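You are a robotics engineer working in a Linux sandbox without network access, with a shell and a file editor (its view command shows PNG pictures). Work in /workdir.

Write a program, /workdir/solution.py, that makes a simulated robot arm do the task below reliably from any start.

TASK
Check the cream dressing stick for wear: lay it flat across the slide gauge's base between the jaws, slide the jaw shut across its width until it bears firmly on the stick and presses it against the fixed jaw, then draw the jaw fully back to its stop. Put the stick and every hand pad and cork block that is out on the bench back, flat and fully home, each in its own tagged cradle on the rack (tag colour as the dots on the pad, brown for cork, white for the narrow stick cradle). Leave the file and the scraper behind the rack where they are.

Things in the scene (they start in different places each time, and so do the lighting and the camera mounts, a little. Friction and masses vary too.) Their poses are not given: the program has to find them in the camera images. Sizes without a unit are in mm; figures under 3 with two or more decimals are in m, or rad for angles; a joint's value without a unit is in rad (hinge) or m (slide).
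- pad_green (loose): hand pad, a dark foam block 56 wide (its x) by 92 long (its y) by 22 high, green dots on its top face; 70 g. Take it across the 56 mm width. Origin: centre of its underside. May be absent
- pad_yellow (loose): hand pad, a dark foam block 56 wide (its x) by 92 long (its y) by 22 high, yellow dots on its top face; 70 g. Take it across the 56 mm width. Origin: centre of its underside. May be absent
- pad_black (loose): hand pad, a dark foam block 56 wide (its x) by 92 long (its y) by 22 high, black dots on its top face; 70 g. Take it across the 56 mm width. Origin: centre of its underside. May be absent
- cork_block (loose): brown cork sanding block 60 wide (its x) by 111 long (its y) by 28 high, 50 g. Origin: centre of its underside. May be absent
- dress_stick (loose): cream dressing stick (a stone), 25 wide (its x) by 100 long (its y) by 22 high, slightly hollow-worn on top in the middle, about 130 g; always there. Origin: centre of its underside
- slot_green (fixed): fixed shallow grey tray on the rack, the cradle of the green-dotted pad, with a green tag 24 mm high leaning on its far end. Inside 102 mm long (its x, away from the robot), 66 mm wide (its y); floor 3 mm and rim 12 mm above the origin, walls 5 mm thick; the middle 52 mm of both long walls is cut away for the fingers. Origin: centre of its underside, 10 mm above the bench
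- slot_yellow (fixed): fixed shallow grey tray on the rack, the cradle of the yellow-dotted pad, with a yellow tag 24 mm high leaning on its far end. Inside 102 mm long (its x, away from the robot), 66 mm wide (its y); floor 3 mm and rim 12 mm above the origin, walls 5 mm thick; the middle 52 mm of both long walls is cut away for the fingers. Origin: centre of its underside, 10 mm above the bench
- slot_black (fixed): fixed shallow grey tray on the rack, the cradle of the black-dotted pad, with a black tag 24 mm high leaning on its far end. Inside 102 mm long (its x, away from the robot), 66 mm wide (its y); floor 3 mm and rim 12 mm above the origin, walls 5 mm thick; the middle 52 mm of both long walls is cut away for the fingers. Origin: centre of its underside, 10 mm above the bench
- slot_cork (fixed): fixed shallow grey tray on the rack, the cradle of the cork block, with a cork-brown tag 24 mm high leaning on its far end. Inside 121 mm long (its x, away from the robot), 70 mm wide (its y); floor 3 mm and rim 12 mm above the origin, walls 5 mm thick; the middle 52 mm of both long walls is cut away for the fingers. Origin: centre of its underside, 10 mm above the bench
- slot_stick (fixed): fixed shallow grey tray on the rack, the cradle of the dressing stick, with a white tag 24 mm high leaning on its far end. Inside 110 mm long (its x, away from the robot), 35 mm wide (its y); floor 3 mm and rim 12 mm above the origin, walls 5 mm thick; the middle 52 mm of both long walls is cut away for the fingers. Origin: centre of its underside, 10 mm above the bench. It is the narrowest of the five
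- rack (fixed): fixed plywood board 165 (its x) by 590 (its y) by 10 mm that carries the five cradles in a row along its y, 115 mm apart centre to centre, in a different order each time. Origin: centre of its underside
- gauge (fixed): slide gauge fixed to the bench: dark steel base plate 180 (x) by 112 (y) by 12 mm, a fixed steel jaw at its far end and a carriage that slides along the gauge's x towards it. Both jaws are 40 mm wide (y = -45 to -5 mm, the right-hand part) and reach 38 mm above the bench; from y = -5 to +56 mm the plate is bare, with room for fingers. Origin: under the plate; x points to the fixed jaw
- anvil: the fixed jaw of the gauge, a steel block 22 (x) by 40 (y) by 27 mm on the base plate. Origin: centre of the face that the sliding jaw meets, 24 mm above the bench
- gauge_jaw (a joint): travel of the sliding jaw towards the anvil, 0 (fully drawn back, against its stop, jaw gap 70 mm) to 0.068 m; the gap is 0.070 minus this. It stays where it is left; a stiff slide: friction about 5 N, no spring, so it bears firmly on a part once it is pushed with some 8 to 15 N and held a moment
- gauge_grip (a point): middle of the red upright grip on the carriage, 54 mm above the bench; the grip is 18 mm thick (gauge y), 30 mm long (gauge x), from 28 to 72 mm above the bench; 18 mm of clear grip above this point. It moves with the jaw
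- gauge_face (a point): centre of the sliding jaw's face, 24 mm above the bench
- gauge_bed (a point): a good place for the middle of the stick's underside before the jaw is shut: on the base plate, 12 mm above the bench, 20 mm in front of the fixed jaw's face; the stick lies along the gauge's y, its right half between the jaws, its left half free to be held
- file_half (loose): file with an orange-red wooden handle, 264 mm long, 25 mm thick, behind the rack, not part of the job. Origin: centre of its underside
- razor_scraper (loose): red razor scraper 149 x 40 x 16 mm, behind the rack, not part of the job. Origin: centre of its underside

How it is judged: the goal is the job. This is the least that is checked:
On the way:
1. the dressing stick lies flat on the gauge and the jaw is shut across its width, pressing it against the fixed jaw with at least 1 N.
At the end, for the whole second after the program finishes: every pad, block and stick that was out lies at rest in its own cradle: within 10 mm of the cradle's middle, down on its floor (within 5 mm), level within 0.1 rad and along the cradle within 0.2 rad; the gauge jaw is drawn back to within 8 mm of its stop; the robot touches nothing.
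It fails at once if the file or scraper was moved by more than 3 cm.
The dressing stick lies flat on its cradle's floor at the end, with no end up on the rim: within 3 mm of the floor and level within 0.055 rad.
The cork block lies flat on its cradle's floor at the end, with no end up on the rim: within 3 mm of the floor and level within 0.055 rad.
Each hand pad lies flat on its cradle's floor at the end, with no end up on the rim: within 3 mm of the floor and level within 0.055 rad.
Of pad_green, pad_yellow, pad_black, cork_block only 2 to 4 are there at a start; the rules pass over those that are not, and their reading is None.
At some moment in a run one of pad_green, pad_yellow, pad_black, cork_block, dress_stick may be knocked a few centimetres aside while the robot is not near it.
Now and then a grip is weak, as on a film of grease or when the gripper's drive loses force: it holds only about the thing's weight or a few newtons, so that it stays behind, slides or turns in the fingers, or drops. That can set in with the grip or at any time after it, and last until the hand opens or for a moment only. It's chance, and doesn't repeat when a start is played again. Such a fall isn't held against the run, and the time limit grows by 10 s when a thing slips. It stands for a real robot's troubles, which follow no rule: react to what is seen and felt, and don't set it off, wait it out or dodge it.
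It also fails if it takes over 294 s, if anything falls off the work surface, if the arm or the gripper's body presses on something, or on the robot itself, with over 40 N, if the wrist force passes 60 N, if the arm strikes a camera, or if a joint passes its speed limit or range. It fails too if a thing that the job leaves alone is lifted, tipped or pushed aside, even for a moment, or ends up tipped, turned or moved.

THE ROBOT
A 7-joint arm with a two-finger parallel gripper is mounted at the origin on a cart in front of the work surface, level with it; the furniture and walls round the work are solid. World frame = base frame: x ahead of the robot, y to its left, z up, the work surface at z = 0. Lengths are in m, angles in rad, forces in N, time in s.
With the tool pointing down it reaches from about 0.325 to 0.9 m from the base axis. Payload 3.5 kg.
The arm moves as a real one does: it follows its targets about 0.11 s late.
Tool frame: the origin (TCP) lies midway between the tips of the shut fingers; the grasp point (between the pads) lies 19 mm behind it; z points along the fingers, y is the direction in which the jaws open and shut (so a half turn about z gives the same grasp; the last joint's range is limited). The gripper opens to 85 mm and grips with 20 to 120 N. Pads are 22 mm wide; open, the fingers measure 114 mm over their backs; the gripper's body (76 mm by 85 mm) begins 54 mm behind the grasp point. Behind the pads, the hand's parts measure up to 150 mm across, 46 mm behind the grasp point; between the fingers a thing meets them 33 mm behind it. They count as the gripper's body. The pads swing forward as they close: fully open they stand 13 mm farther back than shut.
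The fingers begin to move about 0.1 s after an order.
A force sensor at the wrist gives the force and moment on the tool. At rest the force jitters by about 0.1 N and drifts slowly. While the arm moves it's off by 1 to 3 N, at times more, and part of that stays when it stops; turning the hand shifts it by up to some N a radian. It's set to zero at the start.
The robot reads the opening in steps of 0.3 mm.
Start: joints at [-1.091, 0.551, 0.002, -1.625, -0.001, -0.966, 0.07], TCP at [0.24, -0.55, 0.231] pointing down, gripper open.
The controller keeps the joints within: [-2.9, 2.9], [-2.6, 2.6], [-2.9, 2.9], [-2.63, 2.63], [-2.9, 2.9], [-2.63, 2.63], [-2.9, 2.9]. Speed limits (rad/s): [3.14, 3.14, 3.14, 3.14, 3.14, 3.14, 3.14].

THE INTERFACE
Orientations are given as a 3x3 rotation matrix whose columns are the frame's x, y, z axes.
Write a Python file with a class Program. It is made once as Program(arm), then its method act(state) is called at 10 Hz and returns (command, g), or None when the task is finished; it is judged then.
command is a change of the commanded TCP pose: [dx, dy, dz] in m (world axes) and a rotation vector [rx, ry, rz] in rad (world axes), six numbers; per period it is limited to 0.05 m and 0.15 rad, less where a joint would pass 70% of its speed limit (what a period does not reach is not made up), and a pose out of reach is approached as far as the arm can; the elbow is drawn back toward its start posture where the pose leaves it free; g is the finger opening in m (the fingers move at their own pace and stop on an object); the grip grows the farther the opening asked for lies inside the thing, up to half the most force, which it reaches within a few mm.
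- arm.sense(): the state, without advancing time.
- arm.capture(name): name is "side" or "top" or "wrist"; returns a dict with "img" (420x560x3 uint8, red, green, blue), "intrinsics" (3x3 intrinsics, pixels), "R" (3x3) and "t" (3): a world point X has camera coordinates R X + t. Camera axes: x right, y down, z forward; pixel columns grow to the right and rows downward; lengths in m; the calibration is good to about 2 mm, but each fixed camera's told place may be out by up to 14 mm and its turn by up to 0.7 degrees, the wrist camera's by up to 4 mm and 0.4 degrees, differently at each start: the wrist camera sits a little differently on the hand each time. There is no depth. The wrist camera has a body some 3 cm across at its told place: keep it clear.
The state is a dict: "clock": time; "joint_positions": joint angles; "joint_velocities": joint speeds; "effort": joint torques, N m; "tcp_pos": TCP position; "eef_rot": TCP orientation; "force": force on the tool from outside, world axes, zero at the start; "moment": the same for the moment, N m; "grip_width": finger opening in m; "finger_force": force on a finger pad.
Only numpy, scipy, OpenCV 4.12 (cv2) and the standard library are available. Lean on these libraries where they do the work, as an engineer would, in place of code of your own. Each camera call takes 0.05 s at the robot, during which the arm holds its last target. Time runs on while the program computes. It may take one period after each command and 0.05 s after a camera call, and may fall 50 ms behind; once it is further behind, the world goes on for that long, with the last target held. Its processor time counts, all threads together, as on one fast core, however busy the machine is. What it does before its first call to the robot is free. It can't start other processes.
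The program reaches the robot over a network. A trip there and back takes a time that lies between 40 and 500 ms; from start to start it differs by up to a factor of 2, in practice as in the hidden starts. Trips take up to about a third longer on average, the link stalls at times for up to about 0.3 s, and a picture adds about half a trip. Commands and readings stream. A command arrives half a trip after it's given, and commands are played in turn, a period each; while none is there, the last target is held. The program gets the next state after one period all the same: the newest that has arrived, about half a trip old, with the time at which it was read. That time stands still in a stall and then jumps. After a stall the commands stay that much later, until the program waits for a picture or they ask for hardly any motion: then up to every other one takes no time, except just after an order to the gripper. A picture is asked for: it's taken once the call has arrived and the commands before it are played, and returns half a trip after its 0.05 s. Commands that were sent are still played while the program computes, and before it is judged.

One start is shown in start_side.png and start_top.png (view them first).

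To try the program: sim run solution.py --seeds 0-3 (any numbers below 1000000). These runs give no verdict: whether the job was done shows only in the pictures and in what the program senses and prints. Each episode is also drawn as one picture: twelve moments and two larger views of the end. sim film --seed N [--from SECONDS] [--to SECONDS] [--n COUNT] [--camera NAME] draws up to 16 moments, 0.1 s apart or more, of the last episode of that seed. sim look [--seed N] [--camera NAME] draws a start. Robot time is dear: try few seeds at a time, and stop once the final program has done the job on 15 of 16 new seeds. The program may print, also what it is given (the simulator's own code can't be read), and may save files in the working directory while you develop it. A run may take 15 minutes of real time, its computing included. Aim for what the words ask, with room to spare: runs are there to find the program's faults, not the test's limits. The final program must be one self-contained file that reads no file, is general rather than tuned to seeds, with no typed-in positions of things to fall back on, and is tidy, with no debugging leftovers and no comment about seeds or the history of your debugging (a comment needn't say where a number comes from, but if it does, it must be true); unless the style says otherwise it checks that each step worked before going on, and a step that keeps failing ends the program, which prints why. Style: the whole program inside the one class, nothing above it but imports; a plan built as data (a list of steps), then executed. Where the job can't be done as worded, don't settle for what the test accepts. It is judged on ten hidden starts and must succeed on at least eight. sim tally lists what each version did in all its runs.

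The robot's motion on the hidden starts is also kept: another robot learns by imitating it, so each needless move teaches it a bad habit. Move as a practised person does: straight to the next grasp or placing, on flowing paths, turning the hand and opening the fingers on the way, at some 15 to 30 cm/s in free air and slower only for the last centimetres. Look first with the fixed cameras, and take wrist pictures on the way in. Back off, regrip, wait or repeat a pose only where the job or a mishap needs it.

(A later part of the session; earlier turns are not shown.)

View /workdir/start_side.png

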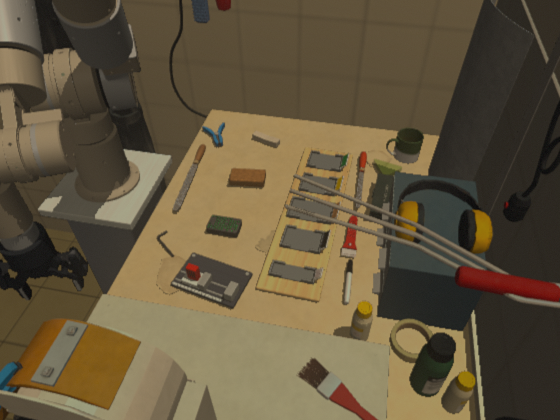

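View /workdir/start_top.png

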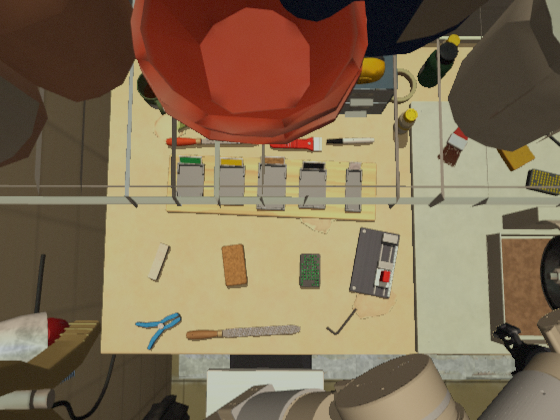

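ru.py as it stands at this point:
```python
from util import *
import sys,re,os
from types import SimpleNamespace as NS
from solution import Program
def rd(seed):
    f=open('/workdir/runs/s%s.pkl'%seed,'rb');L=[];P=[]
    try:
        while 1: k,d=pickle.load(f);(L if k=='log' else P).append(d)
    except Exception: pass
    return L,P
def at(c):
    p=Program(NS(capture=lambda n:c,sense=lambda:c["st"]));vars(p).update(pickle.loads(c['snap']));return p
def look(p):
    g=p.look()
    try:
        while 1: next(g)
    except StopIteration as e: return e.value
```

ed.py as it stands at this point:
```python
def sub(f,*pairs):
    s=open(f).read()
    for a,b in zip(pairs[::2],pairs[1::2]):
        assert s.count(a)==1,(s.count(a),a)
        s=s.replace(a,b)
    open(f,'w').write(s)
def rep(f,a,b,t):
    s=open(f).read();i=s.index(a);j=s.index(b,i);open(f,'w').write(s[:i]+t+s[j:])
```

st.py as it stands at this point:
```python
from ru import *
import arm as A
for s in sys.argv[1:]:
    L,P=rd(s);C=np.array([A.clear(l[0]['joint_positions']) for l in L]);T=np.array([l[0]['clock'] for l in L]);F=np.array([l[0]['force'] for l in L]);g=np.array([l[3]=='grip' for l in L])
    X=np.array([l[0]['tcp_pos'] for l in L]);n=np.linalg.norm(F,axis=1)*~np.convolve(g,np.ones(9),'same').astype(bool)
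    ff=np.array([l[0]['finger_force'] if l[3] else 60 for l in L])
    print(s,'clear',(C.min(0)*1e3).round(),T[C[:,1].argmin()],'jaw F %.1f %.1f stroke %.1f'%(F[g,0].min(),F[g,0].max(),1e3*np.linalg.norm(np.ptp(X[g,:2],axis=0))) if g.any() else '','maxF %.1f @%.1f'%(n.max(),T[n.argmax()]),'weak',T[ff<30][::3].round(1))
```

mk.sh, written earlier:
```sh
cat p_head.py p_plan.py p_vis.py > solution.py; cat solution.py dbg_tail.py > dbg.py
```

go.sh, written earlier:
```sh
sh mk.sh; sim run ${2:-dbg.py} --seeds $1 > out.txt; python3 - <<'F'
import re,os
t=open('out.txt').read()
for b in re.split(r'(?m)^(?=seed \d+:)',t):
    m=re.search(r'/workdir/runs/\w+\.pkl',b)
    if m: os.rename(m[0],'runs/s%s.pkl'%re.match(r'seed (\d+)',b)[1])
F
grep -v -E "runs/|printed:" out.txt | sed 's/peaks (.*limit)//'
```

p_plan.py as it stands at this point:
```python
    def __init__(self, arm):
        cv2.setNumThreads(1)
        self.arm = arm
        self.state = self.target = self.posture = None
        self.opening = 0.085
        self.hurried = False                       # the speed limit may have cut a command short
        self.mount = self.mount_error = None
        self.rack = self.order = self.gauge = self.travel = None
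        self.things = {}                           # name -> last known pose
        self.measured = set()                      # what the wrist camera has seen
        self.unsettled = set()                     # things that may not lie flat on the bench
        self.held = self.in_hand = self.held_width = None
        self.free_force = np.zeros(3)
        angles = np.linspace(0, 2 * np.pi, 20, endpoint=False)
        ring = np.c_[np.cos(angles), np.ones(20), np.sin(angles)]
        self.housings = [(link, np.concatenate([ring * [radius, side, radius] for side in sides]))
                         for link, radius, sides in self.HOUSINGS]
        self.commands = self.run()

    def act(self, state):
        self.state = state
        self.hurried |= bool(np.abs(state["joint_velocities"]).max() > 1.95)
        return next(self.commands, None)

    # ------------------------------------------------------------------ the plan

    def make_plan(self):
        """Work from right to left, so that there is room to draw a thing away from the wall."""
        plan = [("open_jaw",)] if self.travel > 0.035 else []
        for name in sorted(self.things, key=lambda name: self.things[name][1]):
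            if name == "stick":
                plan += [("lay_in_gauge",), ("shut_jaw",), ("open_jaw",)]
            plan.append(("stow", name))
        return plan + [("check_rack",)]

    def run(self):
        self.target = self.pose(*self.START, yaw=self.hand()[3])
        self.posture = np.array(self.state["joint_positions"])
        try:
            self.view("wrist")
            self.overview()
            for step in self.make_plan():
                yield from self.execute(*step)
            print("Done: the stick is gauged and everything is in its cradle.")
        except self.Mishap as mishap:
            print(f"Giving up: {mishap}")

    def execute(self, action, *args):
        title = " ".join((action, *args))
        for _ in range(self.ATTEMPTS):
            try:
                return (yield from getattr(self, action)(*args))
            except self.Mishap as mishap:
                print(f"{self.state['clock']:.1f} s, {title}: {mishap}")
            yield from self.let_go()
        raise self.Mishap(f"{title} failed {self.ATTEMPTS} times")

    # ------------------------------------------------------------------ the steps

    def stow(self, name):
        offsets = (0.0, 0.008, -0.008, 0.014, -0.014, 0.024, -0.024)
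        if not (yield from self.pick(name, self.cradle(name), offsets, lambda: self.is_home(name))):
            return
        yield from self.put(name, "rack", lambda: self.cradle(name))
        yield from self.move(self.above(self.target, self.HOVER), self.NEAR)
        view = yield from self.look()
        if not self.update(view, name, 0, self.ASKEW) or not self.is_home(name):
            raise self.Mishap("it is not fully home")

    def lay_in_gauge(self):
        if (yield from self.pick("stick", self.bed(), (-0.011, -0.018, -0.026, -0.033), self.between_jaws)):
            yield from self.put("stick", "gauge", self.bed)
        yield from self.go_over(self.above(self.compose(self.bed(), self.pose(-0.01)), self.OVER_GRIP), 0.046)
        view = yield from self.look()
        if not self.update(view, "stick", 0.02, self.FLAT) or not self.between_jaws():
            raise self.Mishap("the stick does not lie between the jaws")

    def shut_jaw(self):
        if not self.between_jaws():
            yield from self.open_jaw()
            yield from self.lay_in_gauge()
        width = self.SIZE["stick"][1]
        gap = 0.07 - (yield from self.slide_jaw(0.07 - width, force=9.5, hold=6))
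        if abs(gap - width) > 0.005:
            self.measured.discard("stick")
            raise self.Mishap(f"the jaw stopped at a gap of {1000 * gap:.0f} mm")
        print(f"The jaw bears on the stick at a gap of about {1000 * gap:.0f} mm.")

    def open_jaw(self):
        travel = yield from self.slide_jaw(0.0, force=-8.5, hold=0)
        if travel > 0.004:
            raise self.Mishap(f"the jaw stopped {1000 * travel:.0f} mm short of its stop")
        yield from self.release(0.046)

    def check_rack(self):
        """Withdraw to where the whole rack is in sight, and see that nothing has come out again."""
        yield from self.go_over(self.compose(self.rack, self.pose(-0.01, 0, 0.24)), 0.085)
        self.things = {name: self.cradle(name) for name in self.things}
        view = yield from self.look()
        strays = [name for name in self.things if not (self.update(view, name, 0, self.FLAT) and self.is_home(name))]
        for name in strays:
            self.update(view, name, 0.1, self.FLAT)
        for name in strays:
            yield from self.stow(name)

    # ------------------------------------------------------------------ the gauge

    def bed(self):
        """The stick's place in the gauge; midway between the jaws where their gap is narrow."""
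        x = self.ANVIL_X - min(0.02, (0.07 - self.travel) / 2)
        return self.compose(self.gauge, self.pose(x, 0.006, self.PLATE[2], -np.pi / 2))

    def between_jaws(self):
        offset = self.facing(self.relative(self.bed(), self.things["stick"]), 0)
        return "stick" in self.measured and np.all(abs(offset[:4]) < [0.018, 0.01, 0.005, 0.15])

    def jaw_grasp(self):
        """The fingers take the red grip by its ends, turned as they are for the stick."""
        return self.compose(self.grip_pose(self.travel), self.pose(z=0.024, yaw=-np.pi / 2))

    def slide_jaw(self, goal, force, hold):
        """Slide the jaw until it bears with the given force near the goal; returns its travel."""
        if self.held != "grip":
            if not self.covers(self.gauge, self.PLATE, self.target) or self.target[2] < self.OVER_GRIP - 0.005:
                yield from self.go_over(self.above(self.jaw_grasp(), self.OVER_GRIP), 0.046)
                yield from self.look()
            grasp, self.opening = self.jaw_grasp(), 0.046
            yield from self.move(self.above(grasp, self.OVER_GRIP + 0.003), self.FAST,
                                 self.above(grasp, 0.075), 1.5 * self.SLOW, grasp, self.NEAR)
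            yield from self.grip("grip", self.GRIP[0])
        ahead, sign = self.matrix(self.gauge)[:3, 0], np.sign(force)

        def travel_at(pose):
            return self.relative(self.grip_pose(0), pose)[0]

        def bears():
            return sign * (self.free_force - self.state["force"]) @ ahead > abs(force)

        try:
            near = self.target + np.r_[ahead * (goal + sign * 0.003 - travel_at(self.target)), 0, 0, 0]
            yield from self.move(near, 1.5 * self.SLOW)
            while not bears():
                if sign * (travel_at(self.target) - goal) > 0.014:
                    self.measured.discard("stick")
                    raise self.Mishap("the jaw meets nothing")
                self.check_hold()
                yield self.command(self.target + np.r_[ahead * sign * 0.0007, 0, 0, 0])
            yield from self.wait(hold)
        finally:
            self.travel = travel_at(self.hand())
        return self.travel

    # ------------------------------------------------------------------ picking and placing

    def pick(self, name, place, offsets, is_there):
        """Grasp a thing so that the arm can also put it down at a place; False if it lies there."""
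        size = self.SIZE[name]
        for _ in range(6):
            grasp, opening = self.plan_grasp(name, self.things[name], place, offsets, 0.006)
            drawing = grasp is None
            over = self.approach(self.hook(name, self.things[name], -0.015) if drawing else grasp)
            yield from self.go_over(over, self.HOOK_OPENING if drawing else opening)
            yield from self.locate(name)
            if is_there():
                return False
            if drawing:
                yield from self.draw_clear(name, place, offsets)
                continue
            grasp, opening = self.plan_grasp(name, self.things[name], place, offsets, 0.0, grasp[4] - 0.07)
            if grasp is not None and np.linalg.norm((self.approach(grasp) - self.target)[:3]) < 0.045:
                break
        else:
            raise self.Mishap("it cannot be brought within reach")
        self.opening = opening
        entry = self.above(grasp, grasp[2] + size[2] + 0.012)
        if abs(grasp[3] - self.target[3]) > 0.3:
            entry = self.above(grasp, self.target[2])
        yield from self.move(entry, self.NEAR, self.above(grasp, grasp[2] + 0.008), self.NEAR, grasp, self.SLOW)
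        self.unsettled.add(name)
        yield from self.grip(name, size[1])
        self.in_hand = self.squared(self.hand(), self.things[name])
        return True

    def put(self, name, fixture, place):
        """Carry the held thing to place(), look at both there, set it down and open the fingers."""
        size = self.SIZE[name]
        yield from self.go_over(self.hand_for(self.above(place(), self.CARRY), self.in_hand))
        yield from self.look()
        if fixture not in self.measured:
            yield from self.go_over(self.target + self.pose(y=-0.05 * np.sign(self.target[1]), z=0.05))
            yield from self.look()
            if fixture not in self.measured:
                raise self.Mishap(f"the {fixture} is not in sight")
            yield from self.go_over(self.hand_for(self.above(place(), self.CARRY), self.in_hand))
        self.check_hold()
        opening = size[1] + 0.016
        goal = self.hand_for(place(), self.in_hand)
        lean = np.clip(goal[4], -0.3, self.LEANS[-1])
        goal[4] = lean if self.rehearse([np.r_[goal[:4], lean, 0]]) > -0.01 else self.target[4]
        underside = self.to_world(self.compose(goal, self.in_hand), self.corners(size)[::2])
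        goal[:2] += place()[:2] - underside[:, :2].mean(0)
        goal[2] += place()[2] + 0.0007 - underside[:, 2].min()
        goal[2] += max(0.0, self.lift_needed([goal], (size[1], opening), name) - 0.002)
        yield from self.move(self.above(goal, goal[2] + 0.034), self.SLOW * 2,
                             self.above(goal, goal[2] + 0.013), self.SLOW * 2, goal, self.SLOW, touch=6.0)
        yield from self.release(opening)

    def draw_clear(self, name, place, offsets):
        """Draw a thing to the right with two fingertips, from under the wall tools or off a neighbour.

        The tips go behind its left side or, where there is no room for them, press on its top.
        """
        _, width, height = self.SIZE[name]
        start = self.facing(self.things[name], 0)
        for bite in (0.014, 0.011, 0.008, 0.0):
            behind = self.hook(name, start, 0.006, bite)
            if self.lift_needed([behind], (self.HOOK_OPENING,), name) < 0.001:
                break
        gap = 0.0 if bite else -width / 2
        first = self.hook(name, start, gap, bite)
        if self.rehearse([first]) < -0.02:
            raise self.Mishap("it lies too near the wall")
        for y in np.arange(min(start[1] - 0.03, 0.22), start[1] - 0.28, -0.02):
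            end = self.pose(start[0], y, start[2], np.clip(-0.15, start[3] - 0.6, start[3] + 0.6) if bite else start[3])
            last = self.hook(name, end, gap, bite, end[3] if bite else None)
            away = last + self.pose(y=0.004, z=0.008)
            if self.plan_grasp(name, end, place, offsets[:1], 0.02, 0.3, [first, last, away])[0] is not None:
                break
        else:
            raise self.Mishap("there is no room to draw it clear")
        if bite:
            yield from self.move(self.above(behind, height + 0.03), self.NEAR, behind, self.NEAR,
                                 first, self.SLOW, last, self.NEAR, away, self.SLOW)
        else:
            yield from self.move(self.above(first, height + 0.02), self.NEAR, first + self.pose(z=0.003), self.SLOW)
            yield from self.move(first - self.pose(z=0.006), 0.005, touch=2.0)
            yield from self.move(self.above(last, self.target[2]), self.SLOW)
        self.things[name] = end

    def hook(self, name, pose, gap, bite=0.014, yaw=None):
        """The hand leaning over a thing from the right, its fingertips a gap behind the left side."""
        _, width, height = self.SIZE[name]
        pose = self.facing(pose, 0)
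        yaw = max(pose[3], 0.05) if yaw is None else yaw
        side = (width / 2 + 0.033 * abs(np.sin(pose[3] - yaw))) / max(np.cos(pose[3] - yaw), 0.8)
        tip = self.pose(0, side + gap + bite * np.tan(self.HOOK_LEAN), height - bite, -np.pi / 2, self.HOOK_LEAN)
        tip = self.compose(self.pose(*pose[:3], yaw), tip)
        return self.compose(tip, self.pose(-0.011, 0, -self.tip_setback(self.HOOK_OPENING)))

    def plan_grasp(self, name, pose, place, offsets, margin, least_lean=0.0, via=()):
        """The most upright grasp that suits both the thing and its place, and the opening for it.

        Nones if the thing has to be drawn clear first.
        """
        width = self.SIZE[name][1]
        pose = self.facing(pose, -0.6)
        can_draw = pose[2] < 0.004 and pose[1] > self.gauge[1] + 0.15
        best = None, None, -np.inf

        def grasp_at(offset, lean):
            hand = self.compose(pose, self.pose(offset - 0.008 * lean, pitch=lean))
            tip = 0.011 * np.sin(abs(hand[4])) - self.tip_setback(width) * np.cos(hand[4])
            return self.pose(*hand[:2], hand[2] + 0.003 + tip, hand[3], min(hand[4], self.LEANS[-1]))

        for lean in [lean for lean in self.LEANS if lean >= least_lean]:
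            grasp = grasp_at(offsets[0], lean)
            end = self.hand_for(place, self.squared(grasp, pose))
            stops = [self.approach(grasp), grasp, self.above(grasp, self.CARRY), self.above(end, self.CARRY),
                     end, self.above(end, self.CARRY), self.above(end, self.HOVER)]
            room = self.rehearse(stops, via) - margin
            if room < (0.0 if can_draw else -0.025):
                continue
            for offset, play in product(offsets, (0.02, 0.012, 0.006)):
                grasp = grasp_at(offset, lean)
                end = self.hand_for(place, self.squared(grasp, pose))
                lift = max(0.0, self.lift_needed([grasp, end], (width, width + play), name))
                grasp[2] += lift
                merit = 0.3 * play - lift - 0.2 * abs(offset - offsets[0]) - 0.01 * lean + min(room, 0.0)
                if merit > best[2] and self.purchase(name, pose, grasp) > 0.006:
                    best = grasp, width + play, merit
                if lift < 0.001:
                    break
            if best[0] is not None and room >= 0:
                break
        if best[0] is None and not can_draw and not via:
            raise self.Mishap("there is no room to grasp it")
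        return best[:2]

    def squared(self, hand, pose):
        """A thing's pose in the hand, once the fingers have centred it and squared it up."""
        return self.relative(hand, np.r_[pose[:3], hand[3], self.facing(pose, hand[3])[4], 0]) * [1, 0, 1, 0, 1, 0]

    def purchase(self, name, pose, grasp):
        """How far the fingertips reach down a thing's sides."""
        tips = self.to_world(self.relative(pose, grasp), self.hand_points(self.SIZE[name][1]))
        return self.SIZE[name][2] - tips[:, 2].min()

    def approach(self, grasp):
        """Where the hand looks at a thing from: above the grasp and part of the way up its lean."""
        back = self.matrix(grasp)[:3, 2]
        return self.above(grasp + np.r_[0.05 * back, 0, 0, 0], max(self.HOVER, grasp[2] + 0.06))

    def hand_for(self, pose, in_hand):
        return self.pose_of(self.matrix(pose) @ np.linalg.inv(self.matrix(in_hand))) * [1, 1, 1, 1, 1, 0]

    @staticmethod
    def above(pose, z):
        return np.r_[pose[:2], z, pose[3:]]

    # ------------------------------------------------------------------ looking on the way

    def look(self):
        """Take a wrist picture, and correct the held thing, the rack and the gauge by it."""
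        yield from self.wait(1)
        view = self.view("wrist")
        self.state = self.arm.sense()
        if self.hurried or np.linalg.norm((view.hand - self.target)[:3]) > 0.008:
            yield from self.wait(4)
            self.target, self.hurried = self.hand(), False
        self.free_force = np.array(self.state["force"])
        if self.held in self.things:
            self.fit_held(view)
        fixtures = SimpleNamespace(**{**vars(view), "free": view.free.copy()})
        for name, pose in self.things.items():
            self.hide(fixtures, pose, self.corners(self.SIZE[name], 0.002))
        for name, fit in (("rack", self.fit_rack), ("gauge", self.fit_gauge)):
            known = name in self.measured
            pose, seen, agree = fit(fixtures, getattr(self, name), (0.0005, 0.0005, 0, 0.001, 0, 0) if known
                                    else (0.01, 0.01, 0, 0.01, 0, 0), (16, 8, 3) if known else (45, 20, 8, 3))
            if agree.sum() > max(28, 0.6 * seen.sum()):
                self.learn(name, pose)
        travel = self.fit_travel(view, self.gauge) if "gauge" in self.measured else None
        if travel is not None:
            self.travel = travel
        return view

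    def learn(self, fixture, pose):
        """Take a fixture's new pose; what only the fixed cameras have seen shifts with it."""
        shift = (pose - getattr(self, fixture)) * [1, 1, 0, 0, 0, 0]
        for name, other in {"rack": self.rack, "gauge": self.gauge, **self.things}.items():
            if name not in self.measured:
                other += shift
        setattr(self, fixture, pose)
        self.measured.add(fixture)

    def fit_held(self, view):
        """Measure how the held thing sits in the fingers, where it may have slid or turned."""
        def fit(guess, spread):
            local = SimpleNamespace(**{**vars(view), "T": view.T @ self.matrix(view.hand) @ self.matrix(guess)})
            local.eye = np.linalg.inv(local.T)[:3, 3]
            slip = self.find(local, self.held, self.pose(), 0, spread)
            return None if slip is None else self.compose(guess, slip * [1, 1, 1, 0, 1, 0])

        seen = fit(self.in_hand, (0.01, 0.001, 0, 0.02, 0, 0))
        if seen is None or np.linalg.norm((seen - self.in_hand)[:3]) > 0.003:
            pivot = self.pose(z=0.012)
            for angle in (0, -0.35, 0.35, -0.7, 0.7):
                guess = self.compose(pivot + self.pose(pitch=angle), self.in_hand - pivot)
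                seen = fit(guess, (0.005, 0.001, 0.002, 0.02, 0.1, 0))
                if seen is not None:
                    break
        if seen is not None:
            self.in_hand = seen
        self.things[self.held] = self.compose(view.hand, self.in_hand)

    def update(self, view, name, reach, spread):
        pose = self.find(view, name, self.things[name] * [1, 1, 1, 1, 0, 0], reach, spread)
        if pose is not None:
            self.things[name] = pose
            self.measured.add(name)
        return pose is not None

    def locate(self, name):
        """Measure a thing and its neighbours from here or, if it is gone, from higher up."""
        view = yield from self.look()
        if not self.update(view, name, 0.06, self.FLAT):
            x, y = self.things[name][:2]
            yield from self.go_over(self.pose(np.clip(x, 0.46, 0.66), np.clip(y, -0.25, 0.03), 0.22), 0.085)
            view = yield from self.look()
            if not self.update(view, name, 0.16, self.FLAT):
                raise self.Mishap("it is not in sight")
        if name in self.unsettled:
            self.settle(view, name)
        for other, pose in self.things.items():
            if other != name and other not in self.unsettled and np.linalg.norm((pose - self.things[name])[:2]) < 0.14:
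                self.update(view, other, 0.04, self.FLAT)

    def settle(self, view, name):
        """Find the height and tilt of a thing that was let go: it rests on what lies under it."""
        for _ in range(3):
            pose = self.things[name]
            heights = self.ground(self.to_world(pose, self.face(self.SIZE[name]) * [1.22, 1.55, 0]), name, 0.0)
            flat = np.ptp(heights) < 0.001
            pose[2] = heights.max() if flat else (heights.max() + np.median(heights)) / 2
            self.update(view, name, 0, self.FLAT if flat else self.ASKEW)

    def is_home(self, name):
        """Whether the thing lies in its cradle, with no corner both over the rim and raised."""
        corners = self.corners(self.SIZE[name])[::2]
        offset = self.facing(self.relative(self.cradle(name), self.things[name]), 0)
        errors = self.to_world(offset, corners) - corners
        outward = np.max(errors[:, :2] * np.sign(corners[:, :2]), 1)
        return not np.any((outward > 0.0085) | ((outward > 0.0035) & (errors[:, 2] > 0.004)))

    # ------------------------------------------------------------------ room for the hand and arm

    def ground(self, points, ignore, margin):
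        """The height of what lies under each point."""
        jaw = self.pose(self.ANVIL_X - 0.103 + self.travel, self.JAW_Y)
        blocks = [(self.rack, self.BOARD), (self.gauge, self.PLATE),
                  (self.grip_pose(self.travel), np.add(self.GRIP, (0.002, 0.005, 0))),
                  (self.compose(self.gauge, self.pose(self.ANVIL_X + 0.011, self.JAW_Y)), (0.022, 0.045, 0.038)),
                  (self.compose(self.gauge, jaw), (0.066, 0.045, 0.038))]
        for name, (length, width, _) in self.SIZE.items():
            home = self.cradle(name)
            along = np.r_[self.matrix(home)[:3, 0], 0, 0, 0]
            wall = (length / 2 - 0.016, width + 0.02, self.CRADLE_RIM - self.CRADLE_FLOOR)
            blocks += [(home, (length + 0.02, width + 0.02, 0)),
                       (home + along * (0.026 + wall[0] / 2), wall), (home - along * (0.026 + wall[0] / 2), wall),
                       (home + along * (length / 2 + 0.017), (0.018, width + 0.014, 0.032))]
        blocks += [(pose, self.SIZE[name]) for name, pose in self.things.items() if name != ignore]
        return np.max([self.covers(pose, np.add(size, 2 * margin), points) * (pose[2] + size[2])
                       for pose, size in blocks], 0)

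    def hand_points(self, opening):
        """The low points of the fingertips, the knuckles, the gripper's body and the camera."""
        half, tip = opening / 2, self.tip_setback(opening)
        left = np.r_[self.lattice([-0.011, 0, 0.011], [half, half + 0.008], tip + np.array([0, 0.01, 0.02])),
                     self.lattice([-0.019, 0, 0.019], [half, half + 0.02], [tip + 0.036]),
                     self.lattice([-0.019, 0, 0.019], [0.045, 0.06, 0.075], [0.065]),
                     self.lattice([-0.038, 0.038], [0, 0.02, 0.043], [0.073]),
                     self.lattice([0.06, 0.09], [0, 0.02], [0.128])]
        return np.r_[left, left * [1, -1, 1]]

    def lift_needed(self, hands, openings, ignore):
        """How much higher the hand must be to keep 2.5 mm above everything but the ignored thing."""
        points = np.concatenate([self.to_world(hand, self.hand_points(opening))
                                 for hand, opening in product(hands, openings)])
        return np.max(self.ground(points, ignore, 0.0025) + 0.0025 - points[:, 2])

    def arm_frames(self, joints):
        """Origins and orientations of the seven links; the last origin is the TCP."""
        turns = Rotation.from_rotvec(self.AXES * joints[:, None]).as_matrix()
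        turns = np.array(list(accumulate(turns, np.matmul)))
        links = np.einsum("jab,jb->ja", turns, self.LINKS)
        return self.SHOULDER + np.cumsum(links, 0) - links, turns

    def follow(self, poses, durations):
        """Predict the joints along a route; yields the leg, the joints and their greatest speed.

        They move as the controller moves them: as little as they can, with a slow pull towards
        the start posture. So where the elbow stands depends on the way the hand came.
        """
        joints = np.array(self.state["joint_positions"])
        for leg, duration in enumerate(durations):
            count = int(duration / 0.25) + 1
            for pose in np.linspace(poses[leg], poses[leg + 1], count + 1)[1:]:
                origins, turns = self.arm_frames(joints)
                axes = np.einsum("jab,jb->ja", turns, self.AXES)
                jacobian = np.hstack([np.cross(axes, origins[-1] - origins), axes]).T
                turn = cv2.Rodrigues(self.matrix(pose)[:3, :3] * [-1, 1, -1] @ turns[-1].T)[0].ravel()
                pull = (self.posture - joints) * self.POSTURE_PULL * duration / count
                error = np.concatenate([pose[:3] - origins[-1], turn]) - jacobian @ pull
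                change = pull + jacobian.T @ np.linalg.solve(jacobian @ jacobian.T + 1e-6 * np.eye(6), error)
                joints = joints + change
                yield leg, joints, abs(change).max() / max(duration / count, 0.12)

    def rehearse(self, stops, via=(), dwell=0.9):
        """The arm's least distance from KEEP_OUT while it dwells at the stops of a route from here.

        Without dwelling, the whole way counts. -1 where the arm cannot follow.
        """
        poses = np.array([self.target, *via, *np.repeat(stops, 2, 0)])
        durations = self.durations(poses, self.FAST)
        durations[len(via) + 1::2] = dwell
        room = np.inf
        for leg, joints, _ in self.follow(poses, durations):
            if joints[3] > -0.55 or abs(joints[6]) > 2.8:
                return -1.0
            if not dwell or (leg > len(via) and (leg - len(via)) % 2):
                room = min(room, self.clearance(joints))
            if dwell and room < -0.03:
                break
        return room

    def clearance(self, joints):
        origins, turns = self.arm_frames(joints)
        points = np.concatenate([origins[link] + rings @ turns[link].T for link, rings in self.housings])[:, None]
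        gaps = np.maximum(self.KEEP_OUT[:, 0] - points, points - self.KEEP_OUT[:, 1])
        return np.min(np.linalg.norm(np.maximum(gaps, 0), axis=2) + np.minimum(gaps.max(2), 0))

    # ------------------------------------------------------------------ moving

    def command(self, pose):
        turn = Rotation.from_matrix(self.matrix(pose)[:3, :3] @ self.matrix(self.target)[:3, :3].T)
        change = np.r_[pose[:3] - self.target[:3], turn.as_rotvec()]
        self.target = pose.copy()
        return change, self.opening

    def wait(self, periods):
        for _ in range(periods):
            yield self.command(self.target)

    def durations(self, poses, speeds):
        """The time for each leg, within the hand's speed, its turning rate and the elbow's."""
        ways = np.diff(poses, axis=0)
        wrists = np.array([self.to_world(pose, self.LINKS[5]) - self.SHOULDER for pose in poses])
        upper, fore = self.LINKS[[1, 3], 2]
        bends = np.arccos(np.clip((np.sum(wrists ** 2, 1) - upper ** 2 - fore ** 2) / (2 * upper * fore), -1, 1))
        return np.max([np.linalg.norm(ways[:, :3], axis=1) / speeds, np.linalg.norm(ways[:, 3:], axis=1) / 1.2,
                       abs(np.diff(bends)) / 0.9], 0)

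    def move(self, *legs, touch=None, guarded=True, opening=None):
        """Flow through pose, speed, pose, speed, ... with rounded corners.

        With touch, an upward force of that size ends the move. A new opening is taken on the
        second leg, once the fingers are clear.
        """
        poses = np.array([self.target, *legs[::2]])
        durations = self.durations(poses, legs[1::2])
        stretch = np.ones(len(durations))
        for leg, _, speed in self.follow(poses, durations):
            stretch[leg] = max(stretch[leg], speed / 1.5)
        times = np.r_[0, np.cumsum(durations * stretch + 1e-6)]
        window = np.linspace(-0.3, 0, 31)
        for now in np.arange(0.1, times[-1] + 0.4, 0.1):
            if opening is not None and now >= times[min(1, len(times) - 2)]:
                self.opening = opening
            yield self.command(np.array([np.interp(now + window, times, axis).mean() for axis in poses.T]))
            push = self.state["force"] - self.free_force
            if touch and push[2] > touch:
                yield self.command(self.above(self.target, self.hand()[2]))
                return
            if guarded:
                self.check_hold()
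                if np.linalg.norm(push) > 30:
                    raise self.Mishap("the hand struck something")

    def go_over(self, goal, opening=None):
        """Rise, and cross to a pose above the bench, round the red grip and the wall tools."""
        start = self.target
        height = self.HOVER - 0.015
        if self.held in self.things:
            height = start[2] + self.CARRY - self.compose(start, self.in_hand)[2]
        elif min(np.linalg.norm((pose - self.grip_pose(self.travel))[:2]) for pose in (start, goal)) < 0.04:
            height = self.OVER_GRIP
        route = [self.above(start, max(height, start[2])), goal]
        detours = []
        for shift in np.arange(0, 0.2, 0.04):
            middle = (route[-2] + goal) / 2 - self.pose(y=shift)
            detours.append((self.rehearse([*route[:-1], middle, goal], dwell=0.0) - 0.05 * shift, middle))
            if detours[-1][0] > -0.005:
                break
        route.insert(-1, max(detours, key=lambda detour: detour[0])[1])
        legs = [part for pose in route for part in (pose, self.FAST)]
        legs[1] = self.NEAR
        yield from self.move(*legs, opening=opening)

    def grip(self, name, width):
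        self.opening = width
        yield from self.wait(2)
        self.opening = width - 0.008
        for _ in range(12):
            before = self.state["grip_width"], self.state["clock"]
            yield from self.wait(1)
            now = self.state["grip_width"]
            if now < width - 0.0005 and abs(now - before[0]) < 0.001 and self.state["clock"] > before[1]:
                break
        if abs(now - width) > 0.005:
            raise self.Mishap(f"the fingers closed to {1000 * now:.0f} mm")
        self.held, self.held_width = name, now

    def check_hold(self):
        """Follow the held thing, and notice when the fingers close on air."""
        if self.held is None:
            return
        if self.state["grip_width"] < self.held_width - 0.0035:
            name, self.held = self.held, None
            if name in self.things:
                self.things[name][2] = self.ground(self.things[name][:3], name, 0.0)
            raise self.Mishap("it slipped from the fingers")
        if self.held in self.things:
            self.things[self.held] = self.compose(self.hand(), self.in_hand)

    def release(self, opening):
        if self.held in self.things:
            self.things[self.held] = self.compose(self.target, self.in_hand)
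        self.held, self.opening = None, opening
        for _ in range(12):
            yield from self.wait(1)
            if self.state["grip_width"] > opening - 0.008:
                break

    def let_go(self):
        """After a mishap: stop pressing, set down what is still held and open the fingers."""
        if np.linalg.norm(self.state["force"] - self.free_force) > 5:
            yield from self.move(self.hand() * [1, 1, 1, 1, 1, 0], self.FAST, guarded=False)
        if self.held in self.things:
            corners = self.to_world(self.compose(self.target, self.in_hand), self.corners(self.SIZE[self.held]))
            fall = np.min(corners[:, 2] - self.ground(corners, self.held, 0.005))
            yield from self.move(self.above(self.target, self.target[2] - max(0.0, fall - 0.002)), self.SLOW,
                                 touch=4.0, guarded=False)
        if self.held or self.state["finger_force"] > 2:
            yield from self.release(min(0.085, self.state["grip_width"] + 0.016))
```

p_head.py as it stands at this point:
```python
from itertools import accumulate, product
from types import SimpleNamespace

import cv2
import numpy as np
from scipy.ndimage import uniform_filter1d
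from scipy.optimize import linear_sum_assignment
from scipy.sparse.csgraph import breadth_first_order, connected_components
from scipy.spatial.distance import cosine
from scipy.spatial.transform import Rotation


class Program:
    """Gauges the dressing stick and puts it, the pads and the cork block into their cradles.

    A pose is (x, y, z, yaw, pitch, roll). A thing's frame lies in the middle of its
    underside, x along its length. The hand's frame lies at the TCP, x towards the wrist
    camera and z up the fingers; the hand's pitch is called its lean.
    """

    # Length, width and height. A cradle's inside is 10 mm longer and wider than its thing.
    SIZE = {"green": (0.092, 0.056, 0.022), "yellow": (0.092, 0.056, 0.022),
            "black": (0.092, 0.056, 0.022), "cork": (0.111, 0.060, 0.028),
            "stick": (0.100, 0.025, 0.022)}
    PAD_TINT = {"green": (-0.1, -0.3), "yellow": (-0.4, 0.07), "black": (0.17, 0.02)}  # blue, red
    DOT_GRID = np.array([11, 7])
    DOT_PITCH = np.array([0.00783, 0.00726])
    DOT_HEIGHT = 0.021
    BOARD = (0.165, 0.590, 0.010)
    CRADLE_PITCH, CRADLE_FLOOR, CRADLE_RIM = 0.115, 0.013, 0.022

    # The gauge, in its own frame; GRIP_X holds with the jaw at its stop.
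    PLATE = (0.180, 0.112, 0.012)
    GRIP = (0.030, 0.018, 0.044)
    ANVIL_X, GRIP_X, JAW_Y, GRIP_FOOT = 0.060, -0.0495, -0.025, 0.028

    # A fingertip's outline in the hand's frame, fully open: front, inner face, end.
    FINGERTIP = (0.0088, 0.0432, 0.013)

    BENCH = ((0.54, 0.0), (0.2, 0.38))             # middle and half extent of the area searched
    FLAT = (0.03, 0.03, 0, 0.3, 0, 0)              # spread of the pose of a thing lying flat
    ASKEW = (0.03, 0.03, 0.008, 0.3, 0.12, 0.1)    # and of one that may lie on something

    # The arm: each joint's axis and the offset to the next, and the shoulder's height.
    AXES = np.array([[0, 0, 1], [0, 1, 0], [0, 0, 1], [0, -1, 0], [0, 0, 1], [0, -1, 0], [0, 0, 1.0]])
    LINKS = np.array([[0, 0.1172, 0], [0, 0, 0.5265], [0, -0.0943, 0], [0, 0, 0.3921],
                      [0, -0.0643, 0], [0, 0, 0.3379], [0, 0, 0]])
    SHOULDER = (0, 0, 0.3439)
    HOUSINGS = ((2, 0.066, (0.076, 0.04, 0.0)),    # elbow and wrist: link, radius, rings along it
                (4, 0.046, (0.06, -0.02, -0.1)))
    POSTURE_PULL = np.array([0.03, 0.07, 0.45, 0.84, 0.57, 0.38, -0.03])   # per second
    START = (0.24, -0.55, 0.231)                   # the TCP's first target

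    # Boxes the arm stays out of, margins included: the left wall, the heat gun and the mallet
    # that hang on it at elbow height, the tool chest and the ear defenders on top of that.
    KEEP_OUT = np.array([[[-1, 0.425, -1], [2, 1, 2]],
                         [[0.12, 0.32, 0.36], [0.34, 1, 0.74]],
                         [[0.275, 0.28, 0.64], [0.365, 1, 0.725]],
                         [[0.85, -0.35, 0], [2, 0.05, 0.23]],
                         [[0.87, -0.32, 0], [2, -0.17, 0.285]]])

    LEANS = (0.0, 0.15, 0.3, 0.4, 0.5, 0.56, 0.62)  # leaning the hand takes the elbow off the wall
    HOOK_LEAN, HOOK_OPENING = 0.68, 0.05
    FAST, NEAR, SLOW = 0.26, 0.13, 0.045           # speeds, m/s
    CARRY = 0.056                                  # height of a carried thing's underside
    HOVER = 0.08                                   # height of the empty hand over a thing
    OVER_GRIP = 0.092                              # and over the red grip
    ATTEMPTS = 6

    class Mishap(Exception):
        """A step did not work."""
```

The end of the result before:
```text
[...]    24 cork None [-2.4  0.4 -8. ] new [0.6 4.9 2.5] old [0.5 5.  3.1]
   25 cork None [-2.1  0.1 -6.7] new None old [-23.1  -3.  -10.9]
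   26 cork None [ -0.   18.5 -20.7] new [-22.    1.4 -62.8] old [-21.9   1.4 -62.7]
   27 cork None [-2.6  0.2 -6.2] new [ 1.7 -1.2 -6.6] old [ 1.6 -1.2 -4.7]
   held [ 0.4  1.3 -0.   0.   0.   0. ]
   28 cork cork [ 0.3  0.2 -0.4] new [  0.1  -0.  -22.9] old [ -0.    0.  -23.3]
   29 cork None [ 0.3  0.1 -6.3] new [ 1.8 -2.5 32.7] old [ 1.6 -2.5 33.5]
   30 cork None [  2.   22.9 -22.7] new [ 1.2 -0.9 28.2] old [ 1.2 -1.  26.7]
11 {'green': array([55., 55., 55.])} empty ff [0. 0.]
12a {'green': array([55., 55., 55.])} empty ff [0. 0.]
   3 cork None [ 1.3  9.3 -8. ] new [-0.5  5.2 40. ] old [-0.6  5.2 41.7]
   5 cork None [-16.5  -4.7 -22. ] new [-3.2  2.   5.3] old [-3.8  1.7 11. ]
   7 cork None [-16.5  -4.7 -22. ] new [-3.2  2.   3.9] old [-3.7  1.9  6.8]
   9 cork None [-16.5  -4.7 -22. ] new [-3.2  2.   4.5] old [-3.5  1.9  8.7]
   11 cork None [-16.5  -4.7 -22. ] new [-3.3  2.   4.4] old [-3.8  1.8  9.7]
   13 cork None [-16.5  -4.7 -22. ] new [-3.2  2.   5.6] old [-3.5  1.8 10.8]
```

```bash
cd /workdir && export OMP_NUM_THREADS=1; diff old.py solution.py; cat > t13.py <<'E'
from ru import *
np.set_printoptions(precision=3,suppress=True)
for s in (0,5):
    L,P=rd(s);last=None
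    for st,t,g,h in L:
        k=(h,round(st['grip_width']*1e3))
        if h=='stick' and k!=last: print(s,round(st['clock'],1),t,k,st['finger_force'],st['force'])
        last=k
ims=[c['img'] for c in rd(0)[1][3:] if pickle.loads(c['snap'])['held']=='stick']+[rd(0)[1][-2]['img']]
L,P=rd(10);c=P[25];p=at(c);v=look(p)
g=lambda a:np.uint8(np.clip(a,0,1)*255)[...,None].repeat(3,2)
ims+=[c['img'],g(v.red-v.blue)]
save('a',grid(ims,3))
E
python3 t13.py
```

View /workdir/pics/a.png

```text
1024c1024
<         tint, band, bevel = (view.cream, 0.1, 0.001) if name == "stick" else (view.red - view.blue, 0.25, 0.0035)
---
>         tint, bevel = (view.cream, 0.001) if name == "stick" else (view.red - view.blue, 0.0035)
1030c1030,1031
<             alike = np.clip(1.1 - abs(tint - np.median(self.sample(tint, pixels))) / band, 0, 1)
---
>             level = np.median(self.sample(tint, pixels))
>             alike = np.clip(1.1 - abs(tint - level) / 0.1 if name == "stick" else 1.7 * tint / level - 0.35, 0, 1)
1049c1050
<             peaks &= (cv2.blur(self.sample(view.blue, pixels), (7, 7)) > 0.17) & (cv2.blur(coloured, (17, 17)) < 0.05)
---
>             peaks &= (cv2.blur(self.sample(view.blue, pixels), (7, 7)) > 0.09) & (cv2.blur(coloured, (17, 17)) < 0.05)
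0 40.2 [ 0.398  0.189  0.023 -0.149  0.62   0.   ] ('stick', 21) 58.585591027513146 [-1.642 -1.891  8.549]
0 53.9 [ 0.498 -0.283  0.021 -1.524 -0.085  0.   ] ('stick', 23) 61.53790354728699 [-0.599  1.017  5.874]
5 4.8 [ 0.406 -0.117  0.005  0.23   0.     0.   ] ('stick', 24) 61.16998314857483 [-0.028 -0.864  7.457]
5 17.9 [ 0.495 -0.289  0.031  1.643  0.315  0.   ] ('stick', 22) 59.94017958641052 [-1.398  2.964 11.443]
5 26.7 [ 0.669  0.242  0.033 -0.039  0.267  0.   ] ('stick', 22) 58.988969922065735 [ 0.692 -1.167  2.097]
```

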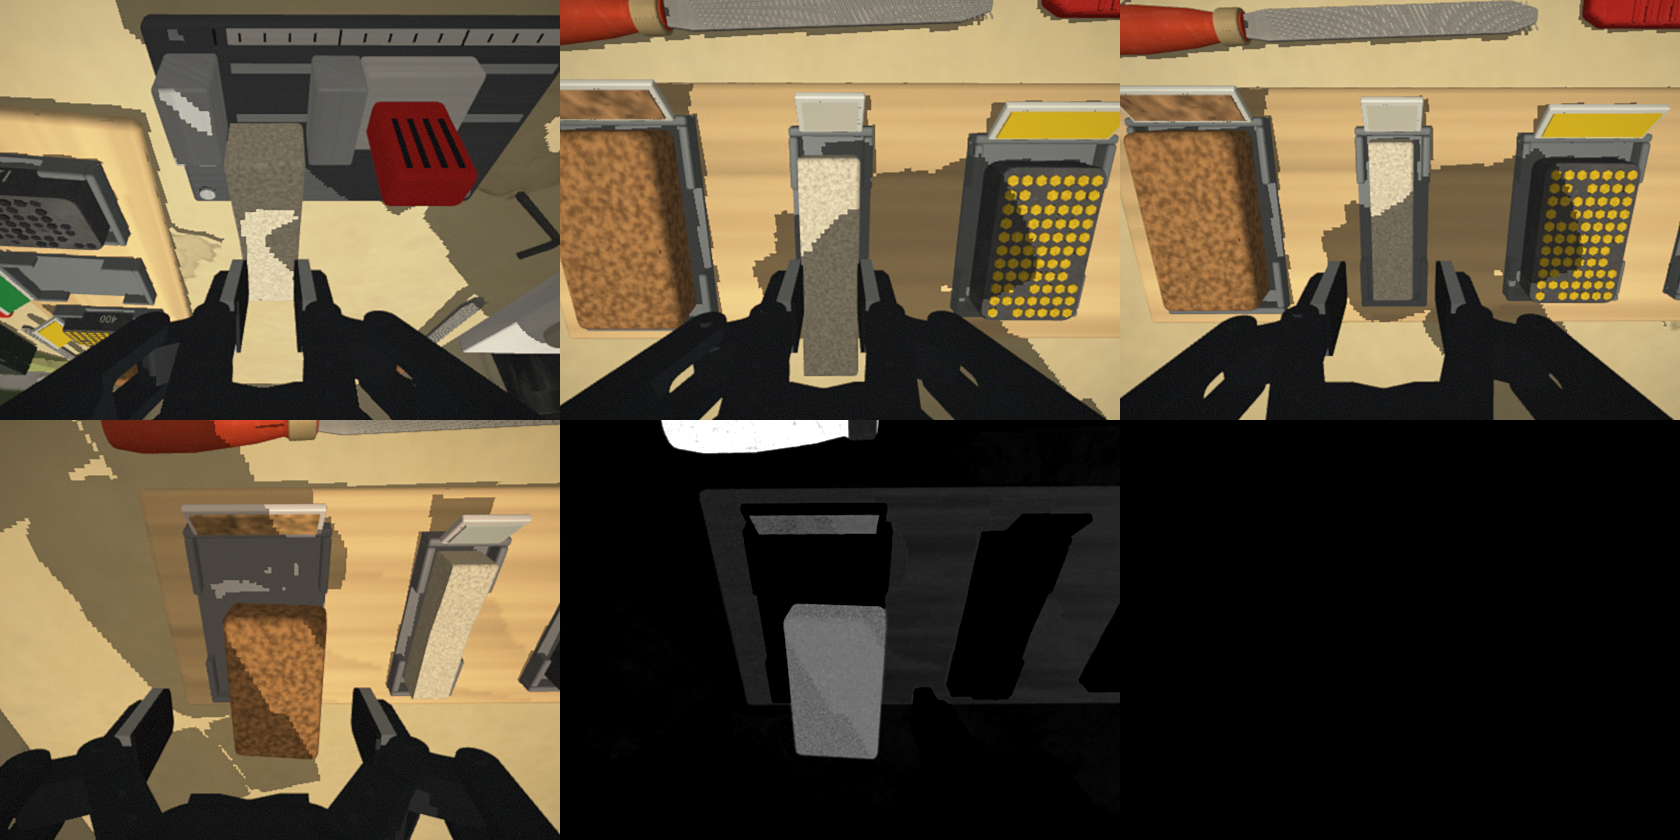

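```bash
cd /workdir && export OMP_NUM_THREADS=1; cat > e2.py <<'E'
from ed import *
f='p_plan.py'
sub(f,'(0.0005, 0.0005, 0, 0.001, 0, 0)','(0.002, 0.002, 0, 0.003, 0, 0)',
'''        yield from self.move(entry, self.NEAR, self.above(grasp, grasp[2] + 0.008), self.NEAR, grasp, self.SLOW)
''','''        cramped = name in self.unsettled or opening < size[1] + 0.01
        slow_from, speed = (size[2] + 0.004, self.GENTLE) if cramped else (0.008, self.SLOW)
        yield from self.move(entry, self.NEAR, self.above(grasp, grasp[2] + slow_from), self.NEAR, grasp, speed,
                             limit=10.0)
''',
'''        if not self.update(view, "stick", 0.02, self.FLAT) or not self.between_jaws():
            raise self.Mishap("the stick does not lie between the jaws")
''','''        if not self.update(view, "stick", 0.02, self.FLAT) or not self.between_jaws():
            raise self.Mishap("the stick does not lie between the jaws")
        self.unsettled.discard("stick")
''',
'''            yield from self.move(self.above(behind, height + 0.03), self.NEAR, behind, self.NEAR,
                                 first, self.SLOW, last, self.NEAR, away, self.SLOW)
''','''            yield from self.move(self.above(behind, height + 0.03), self.NEAR, self.above(behind, 0.036), self.NEAR,
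                                 behind, self.GENTLE, first, self.SLOW, last, self.NEAR, away, self.SLOW, limit=10.0)
''',
'''def move(self, *legs, touch=None, guarded=True, opening=None):''','''def move(self, *legs, touch=None, limit=30.0, opening=None):''',
'''        With touch, an upward force of that size ends the move. A new opening is taken on the
        second leg, once the fingers are clear.
''','''        With touch, an upward force of that size ends the move, and so does the loss of the grip.
        A force over the limit is a mishap. A new opening is taken on the second leg, once the
        fingers are clear.
''',
'''            if touch and push[2] > touch:
''','''            if touch and (push[2] > touch or not self.feels_grip()):
''',
'''            if guarded:
                self.check_hold()
                if np.linalg.norm(push) > 30:
                    raise self.Mishap("the hand struck something")
''','''            if limit:
                if np.linalg.norm(push) > limit:
                    yield self.command(self.above(self.target, self.hand()[2] + 0.003))
                    raise self.Mishap("the hand struck something")
                self.check_hold()
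''',
'self.FAST, guarded=False','self.FAST, limit=None','touch=4.0, guarded=False','touch=4.0, limit=None',
'''    def check_hold(self):''','''    def feels_grip(self):
        return self.state["finger_force"] > 0.1

    def check_hold(self):''',
'''        if self.held in self.things:
            self.things[self.held] = self.compose(self.hand(), self.in_hand)
''','''        if self.held in self.things and self.feels_grip():
            self.things[self.held] = self.compose(self.hand(), self.in_hand)
''',
'''        if self.held in self.things:
            self.things[self.held] = self.compose(self.target, self.in_hand)
''','''        if self.held in self.things:
            pose = self.compose(self.target, self.in_hand)
            self.things[self.held] = self.above(pose, self.ground(pose[:3], self.held, 0.0))
''')
rep(f,'''        if not self.update(view, name, 0.06, self.FLAT):''','''        if name in self.unsettled:
            self.settle''','''        x, y = np.clip(self.things[name][:2], (0.46, -0.25), (0.66, 0.03))
        lookouts, reach = [self.pose(x, y, 0.22), self.pose(x - 0.07, y, 0.26)], 0.09
        while not self.update(view, name, reach, self.FLAT):
            if self.update(view, name, reach, self.ASKEW):
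                self.unsettled.add(name)
                break
            if not lookouts:
                raise self.Mishap("it is not in sight")
            yield from self.go_over(lookouts.pop(0), 0.085)
            view, reach = (yield from self.look()), 0.16
''')
sub('p_head.py','''    FAST, NEAR, SLOW = 0.26, 0.13, 0.045           # speeds, m/s
''','''    FAST, NEAR, SLOW, GENTLE = 0.26, 0.13, 0.045, 0.03   # speeds, m/s
''')
E
python3 e2.py; sh mk.sh; cat > t14.py <<'E'
from ru import *
import time
np.set_printoptions(precision=3,suppress=True)
for s,n,I in (('12a','green',(4,5)),(10,'cork',(25,26,27)),('9a','stick',(22,23))):
  for i in I:
    p=at(rd(s)[1][i]);v=look(p);r=.16 if p.target[2]>.15 else .09;t=time.time();x=p.things[n]
    a=p.update(v,n,r,p.FLAT) or 2*p.update(v,n,r,p.ASKEW);print(s,i,x,a,p.things[n],end=' ')
    if a:p.settle(v,n);print(p.things[n],end='')
    print(round(time.time()-t,2))
p=at(rd('8a')[1][18]);r=p.rack.copy();look(p);print((p.rack-r)*1e3)
E
python3 t14.py; sh go.sh 9-12 inj.py; python3 st.py 9 10 11 12
```

```text
12a 4 [ 0.616  0.178  0.01  -0.017  0.005  0.   ] 0 [ 0.616  0.178  0.01  -0.017  0.005  0.   ] 0.05
12a 5 [ 0.616  0.178  0.01  -0.017  0.005  0.   ] 0 [ 0.616  0.178  0.01  -0.017  0.005  0.   ] 0.74
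10 25 [ 0.654  0.215  0.013 -0.053  0.003 -0.001] 2 [ 0.635  0.21   0.024 -0.05   0.09  -0.087] [ 0.635  0.21   0.024 -0.05   0.092 -0.09 ]0.09
10 26 [ 0.654  0.215  0.013 -0.053  0.003 -0.001] True [ 0.632  0.217  0.013 -0.116  0.     0.   ] [ 0.634  0.212  0.02  -0.053  0.117 -0.069]0.06
10 27 [ 0.633  0.213  0.019 -0.056  0.115 -0.071] True [ 0.635  0.212  0.019 -0.063  0.     0.   ] [ 0.634  0.21   0.024 -0.053  0.097 -0.073]0.05
9a 22 [ 0.362  0.11   0.    -0.166  0.     0.   ] 0 [ 0.362  0.11   0.    -0.166  0.     0.   ] 0.04
9a 23 [ 0.362  0.11   0.    -0.166  0.     0.   ] True [ 0.364  0.22   0.    -0.161  0.     0.   ] [ 0.364  0.22   0.    -0.161  0.     0.   ]0.06
[-6.704 -0.038  0.     0.294  0.     0.   ]
seed 9: ran (81.99 s, 1.77 s of it while the program computed)
  : {'wrist_N': 21.83, 'joint_speed': 0.43}
      inject green 22.2 [0.47 0.03 0.06]
    22.7 s, stow green: it slipped from the fingers
      inject stick 42.0 [ 0.46 -0.17  0.07]
    42.5 s, lay_in_gauge: it slipped from the fingers
      inject stick 47.8 [ 0.49 -0.31  0.06]
    The jaw bears on the stick at a gap of about 25 mm.
    57.8 s, stow stick: it slipped from the fingers
      inject cork 77.3 [0.65 0.22 0.02]
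    Done: the stick is gauged and everything is in its cradle.
seed 10: ran (87.42 s, 1.73 s of it while the program computed)
  : {'wrist_N': 18.47, 'joint_speed': 0.46}
      inject stick 7.5 [ 0.48 -0.3   0.02]
    The jaw bears on the stick at a gap of about 26 mm.
      inject stick 18.8 [ 0.61 -0.01  0.06]
    19.3 s, stow stick: it slipped from the fingers
      inject black 32.1 [ 0.66 -0.13  0.01]
      inject yellow 38.9 [ 0.59 -0.15  0.06]
    39.5 s, stow yellow: it slipped from the fingers
      inject green 57.3 [0.45 0.11 0.06]
    57.8 s, stow green: it slipped from the fingers
      inject cork 76.1 [0.63 0.21 0.06]
    76.6 s, stow cork: it slipped from the fingers
    Done: the stick is gauged and everything is in its cradle.
seed 11: ran (197.31 s, 8.97 s of it while the program computed)
  : {'wrist_N': 34.09, 'joint_speed': 0.34}
      inject green 7.4 [0.66 0.11 0.04]
      inject stick 13.9 [ 0.47 -0.26  0.06]
    14.4 s, lay_in_gauge: it slipped from the fingers
    The jaw bears on the stick at a gap of about 25 mm.
      inject stick 30.9 [ 0.63 -0.12  0.06]
    31.5 s, stow stick: it slipped from the fingers
      inject yellow 43.4 [ 0.59 -0.17  0.06]
    43.9 s, stow yellow: it slipped from the fingers
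    76.5 s, stow black: it cannot be brought within reach
    100.3 s, stow black: it cannot be brought within reach
    124.1 s, stow black: it cannot be brought within reach
    148.2 s, stow black: it cannot be brought within reach
    172.3 s, stow black: it cannot be brought within reach
    195.9 s, stow black: it cannot be brought within reach
    Giving up: stow black failed 6 times
seed 12: ran (68.77 s, 1.85 s of it while the program computed)
  : {'wrist_N': 16.02, 'joint_speed': 0.4}
      inject cork 16.2 [0.65 0.13 0.02]
      inject stick 51.9 [ 0.48 -0.27  0.08]
    52.5 s, lay_in_gauge: it slipped from the fingers
    The jaw bears on the stick at a gap of about 26 mm.
      inject stick 64.5 [ 0.65 -0.1   0.02]
    Done: the stick is gauged and everything is in its cradle.
seed 9 drawn, picture: /workdir/pics/film_43_9.png
seed 10 drawn, picture: /workdir/pics/film_43_10.png
seed 11 drawn, picture: /workdir/pics/film_43_11.png
seed 12 drawn, picture: /workdir/pics/film_43_12.png
4 run
9 clear [97. 14. 83. 86.] 40.825 jaw F -14.1 6.6 stroke 45.2 maxF 20.3 @12.9 weak [14.7 22.5 42.3 48.2 57.6]
10 clear [ 90.   5.  71. 100.] 77.825 jaw F -13.1 8.0 stroke 45.2 maxF 19.6 @83.1 weak [ 7.7 19.2 39.2 57.6 76.4]
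11 clear [ 95.  16.  90. 160.] 42.3083 jaw F -13.6 8.0 stroke 45.2 maxF 32.2 @36.9 weak [ 4.9  5.2  5.5  5.8  6.1  6.4  6.7  7.   7.5 14.2 31.2 43.8]
12 clear [101.  19.  75.  70.] 36.5083 jaw F -12.6 6.9 stroke 44.9 maxF 9.0 @62.0 weak [13.8 14.1 14.4 14.7 15.  15.3 15.7 16.  16.3 52.2]
```

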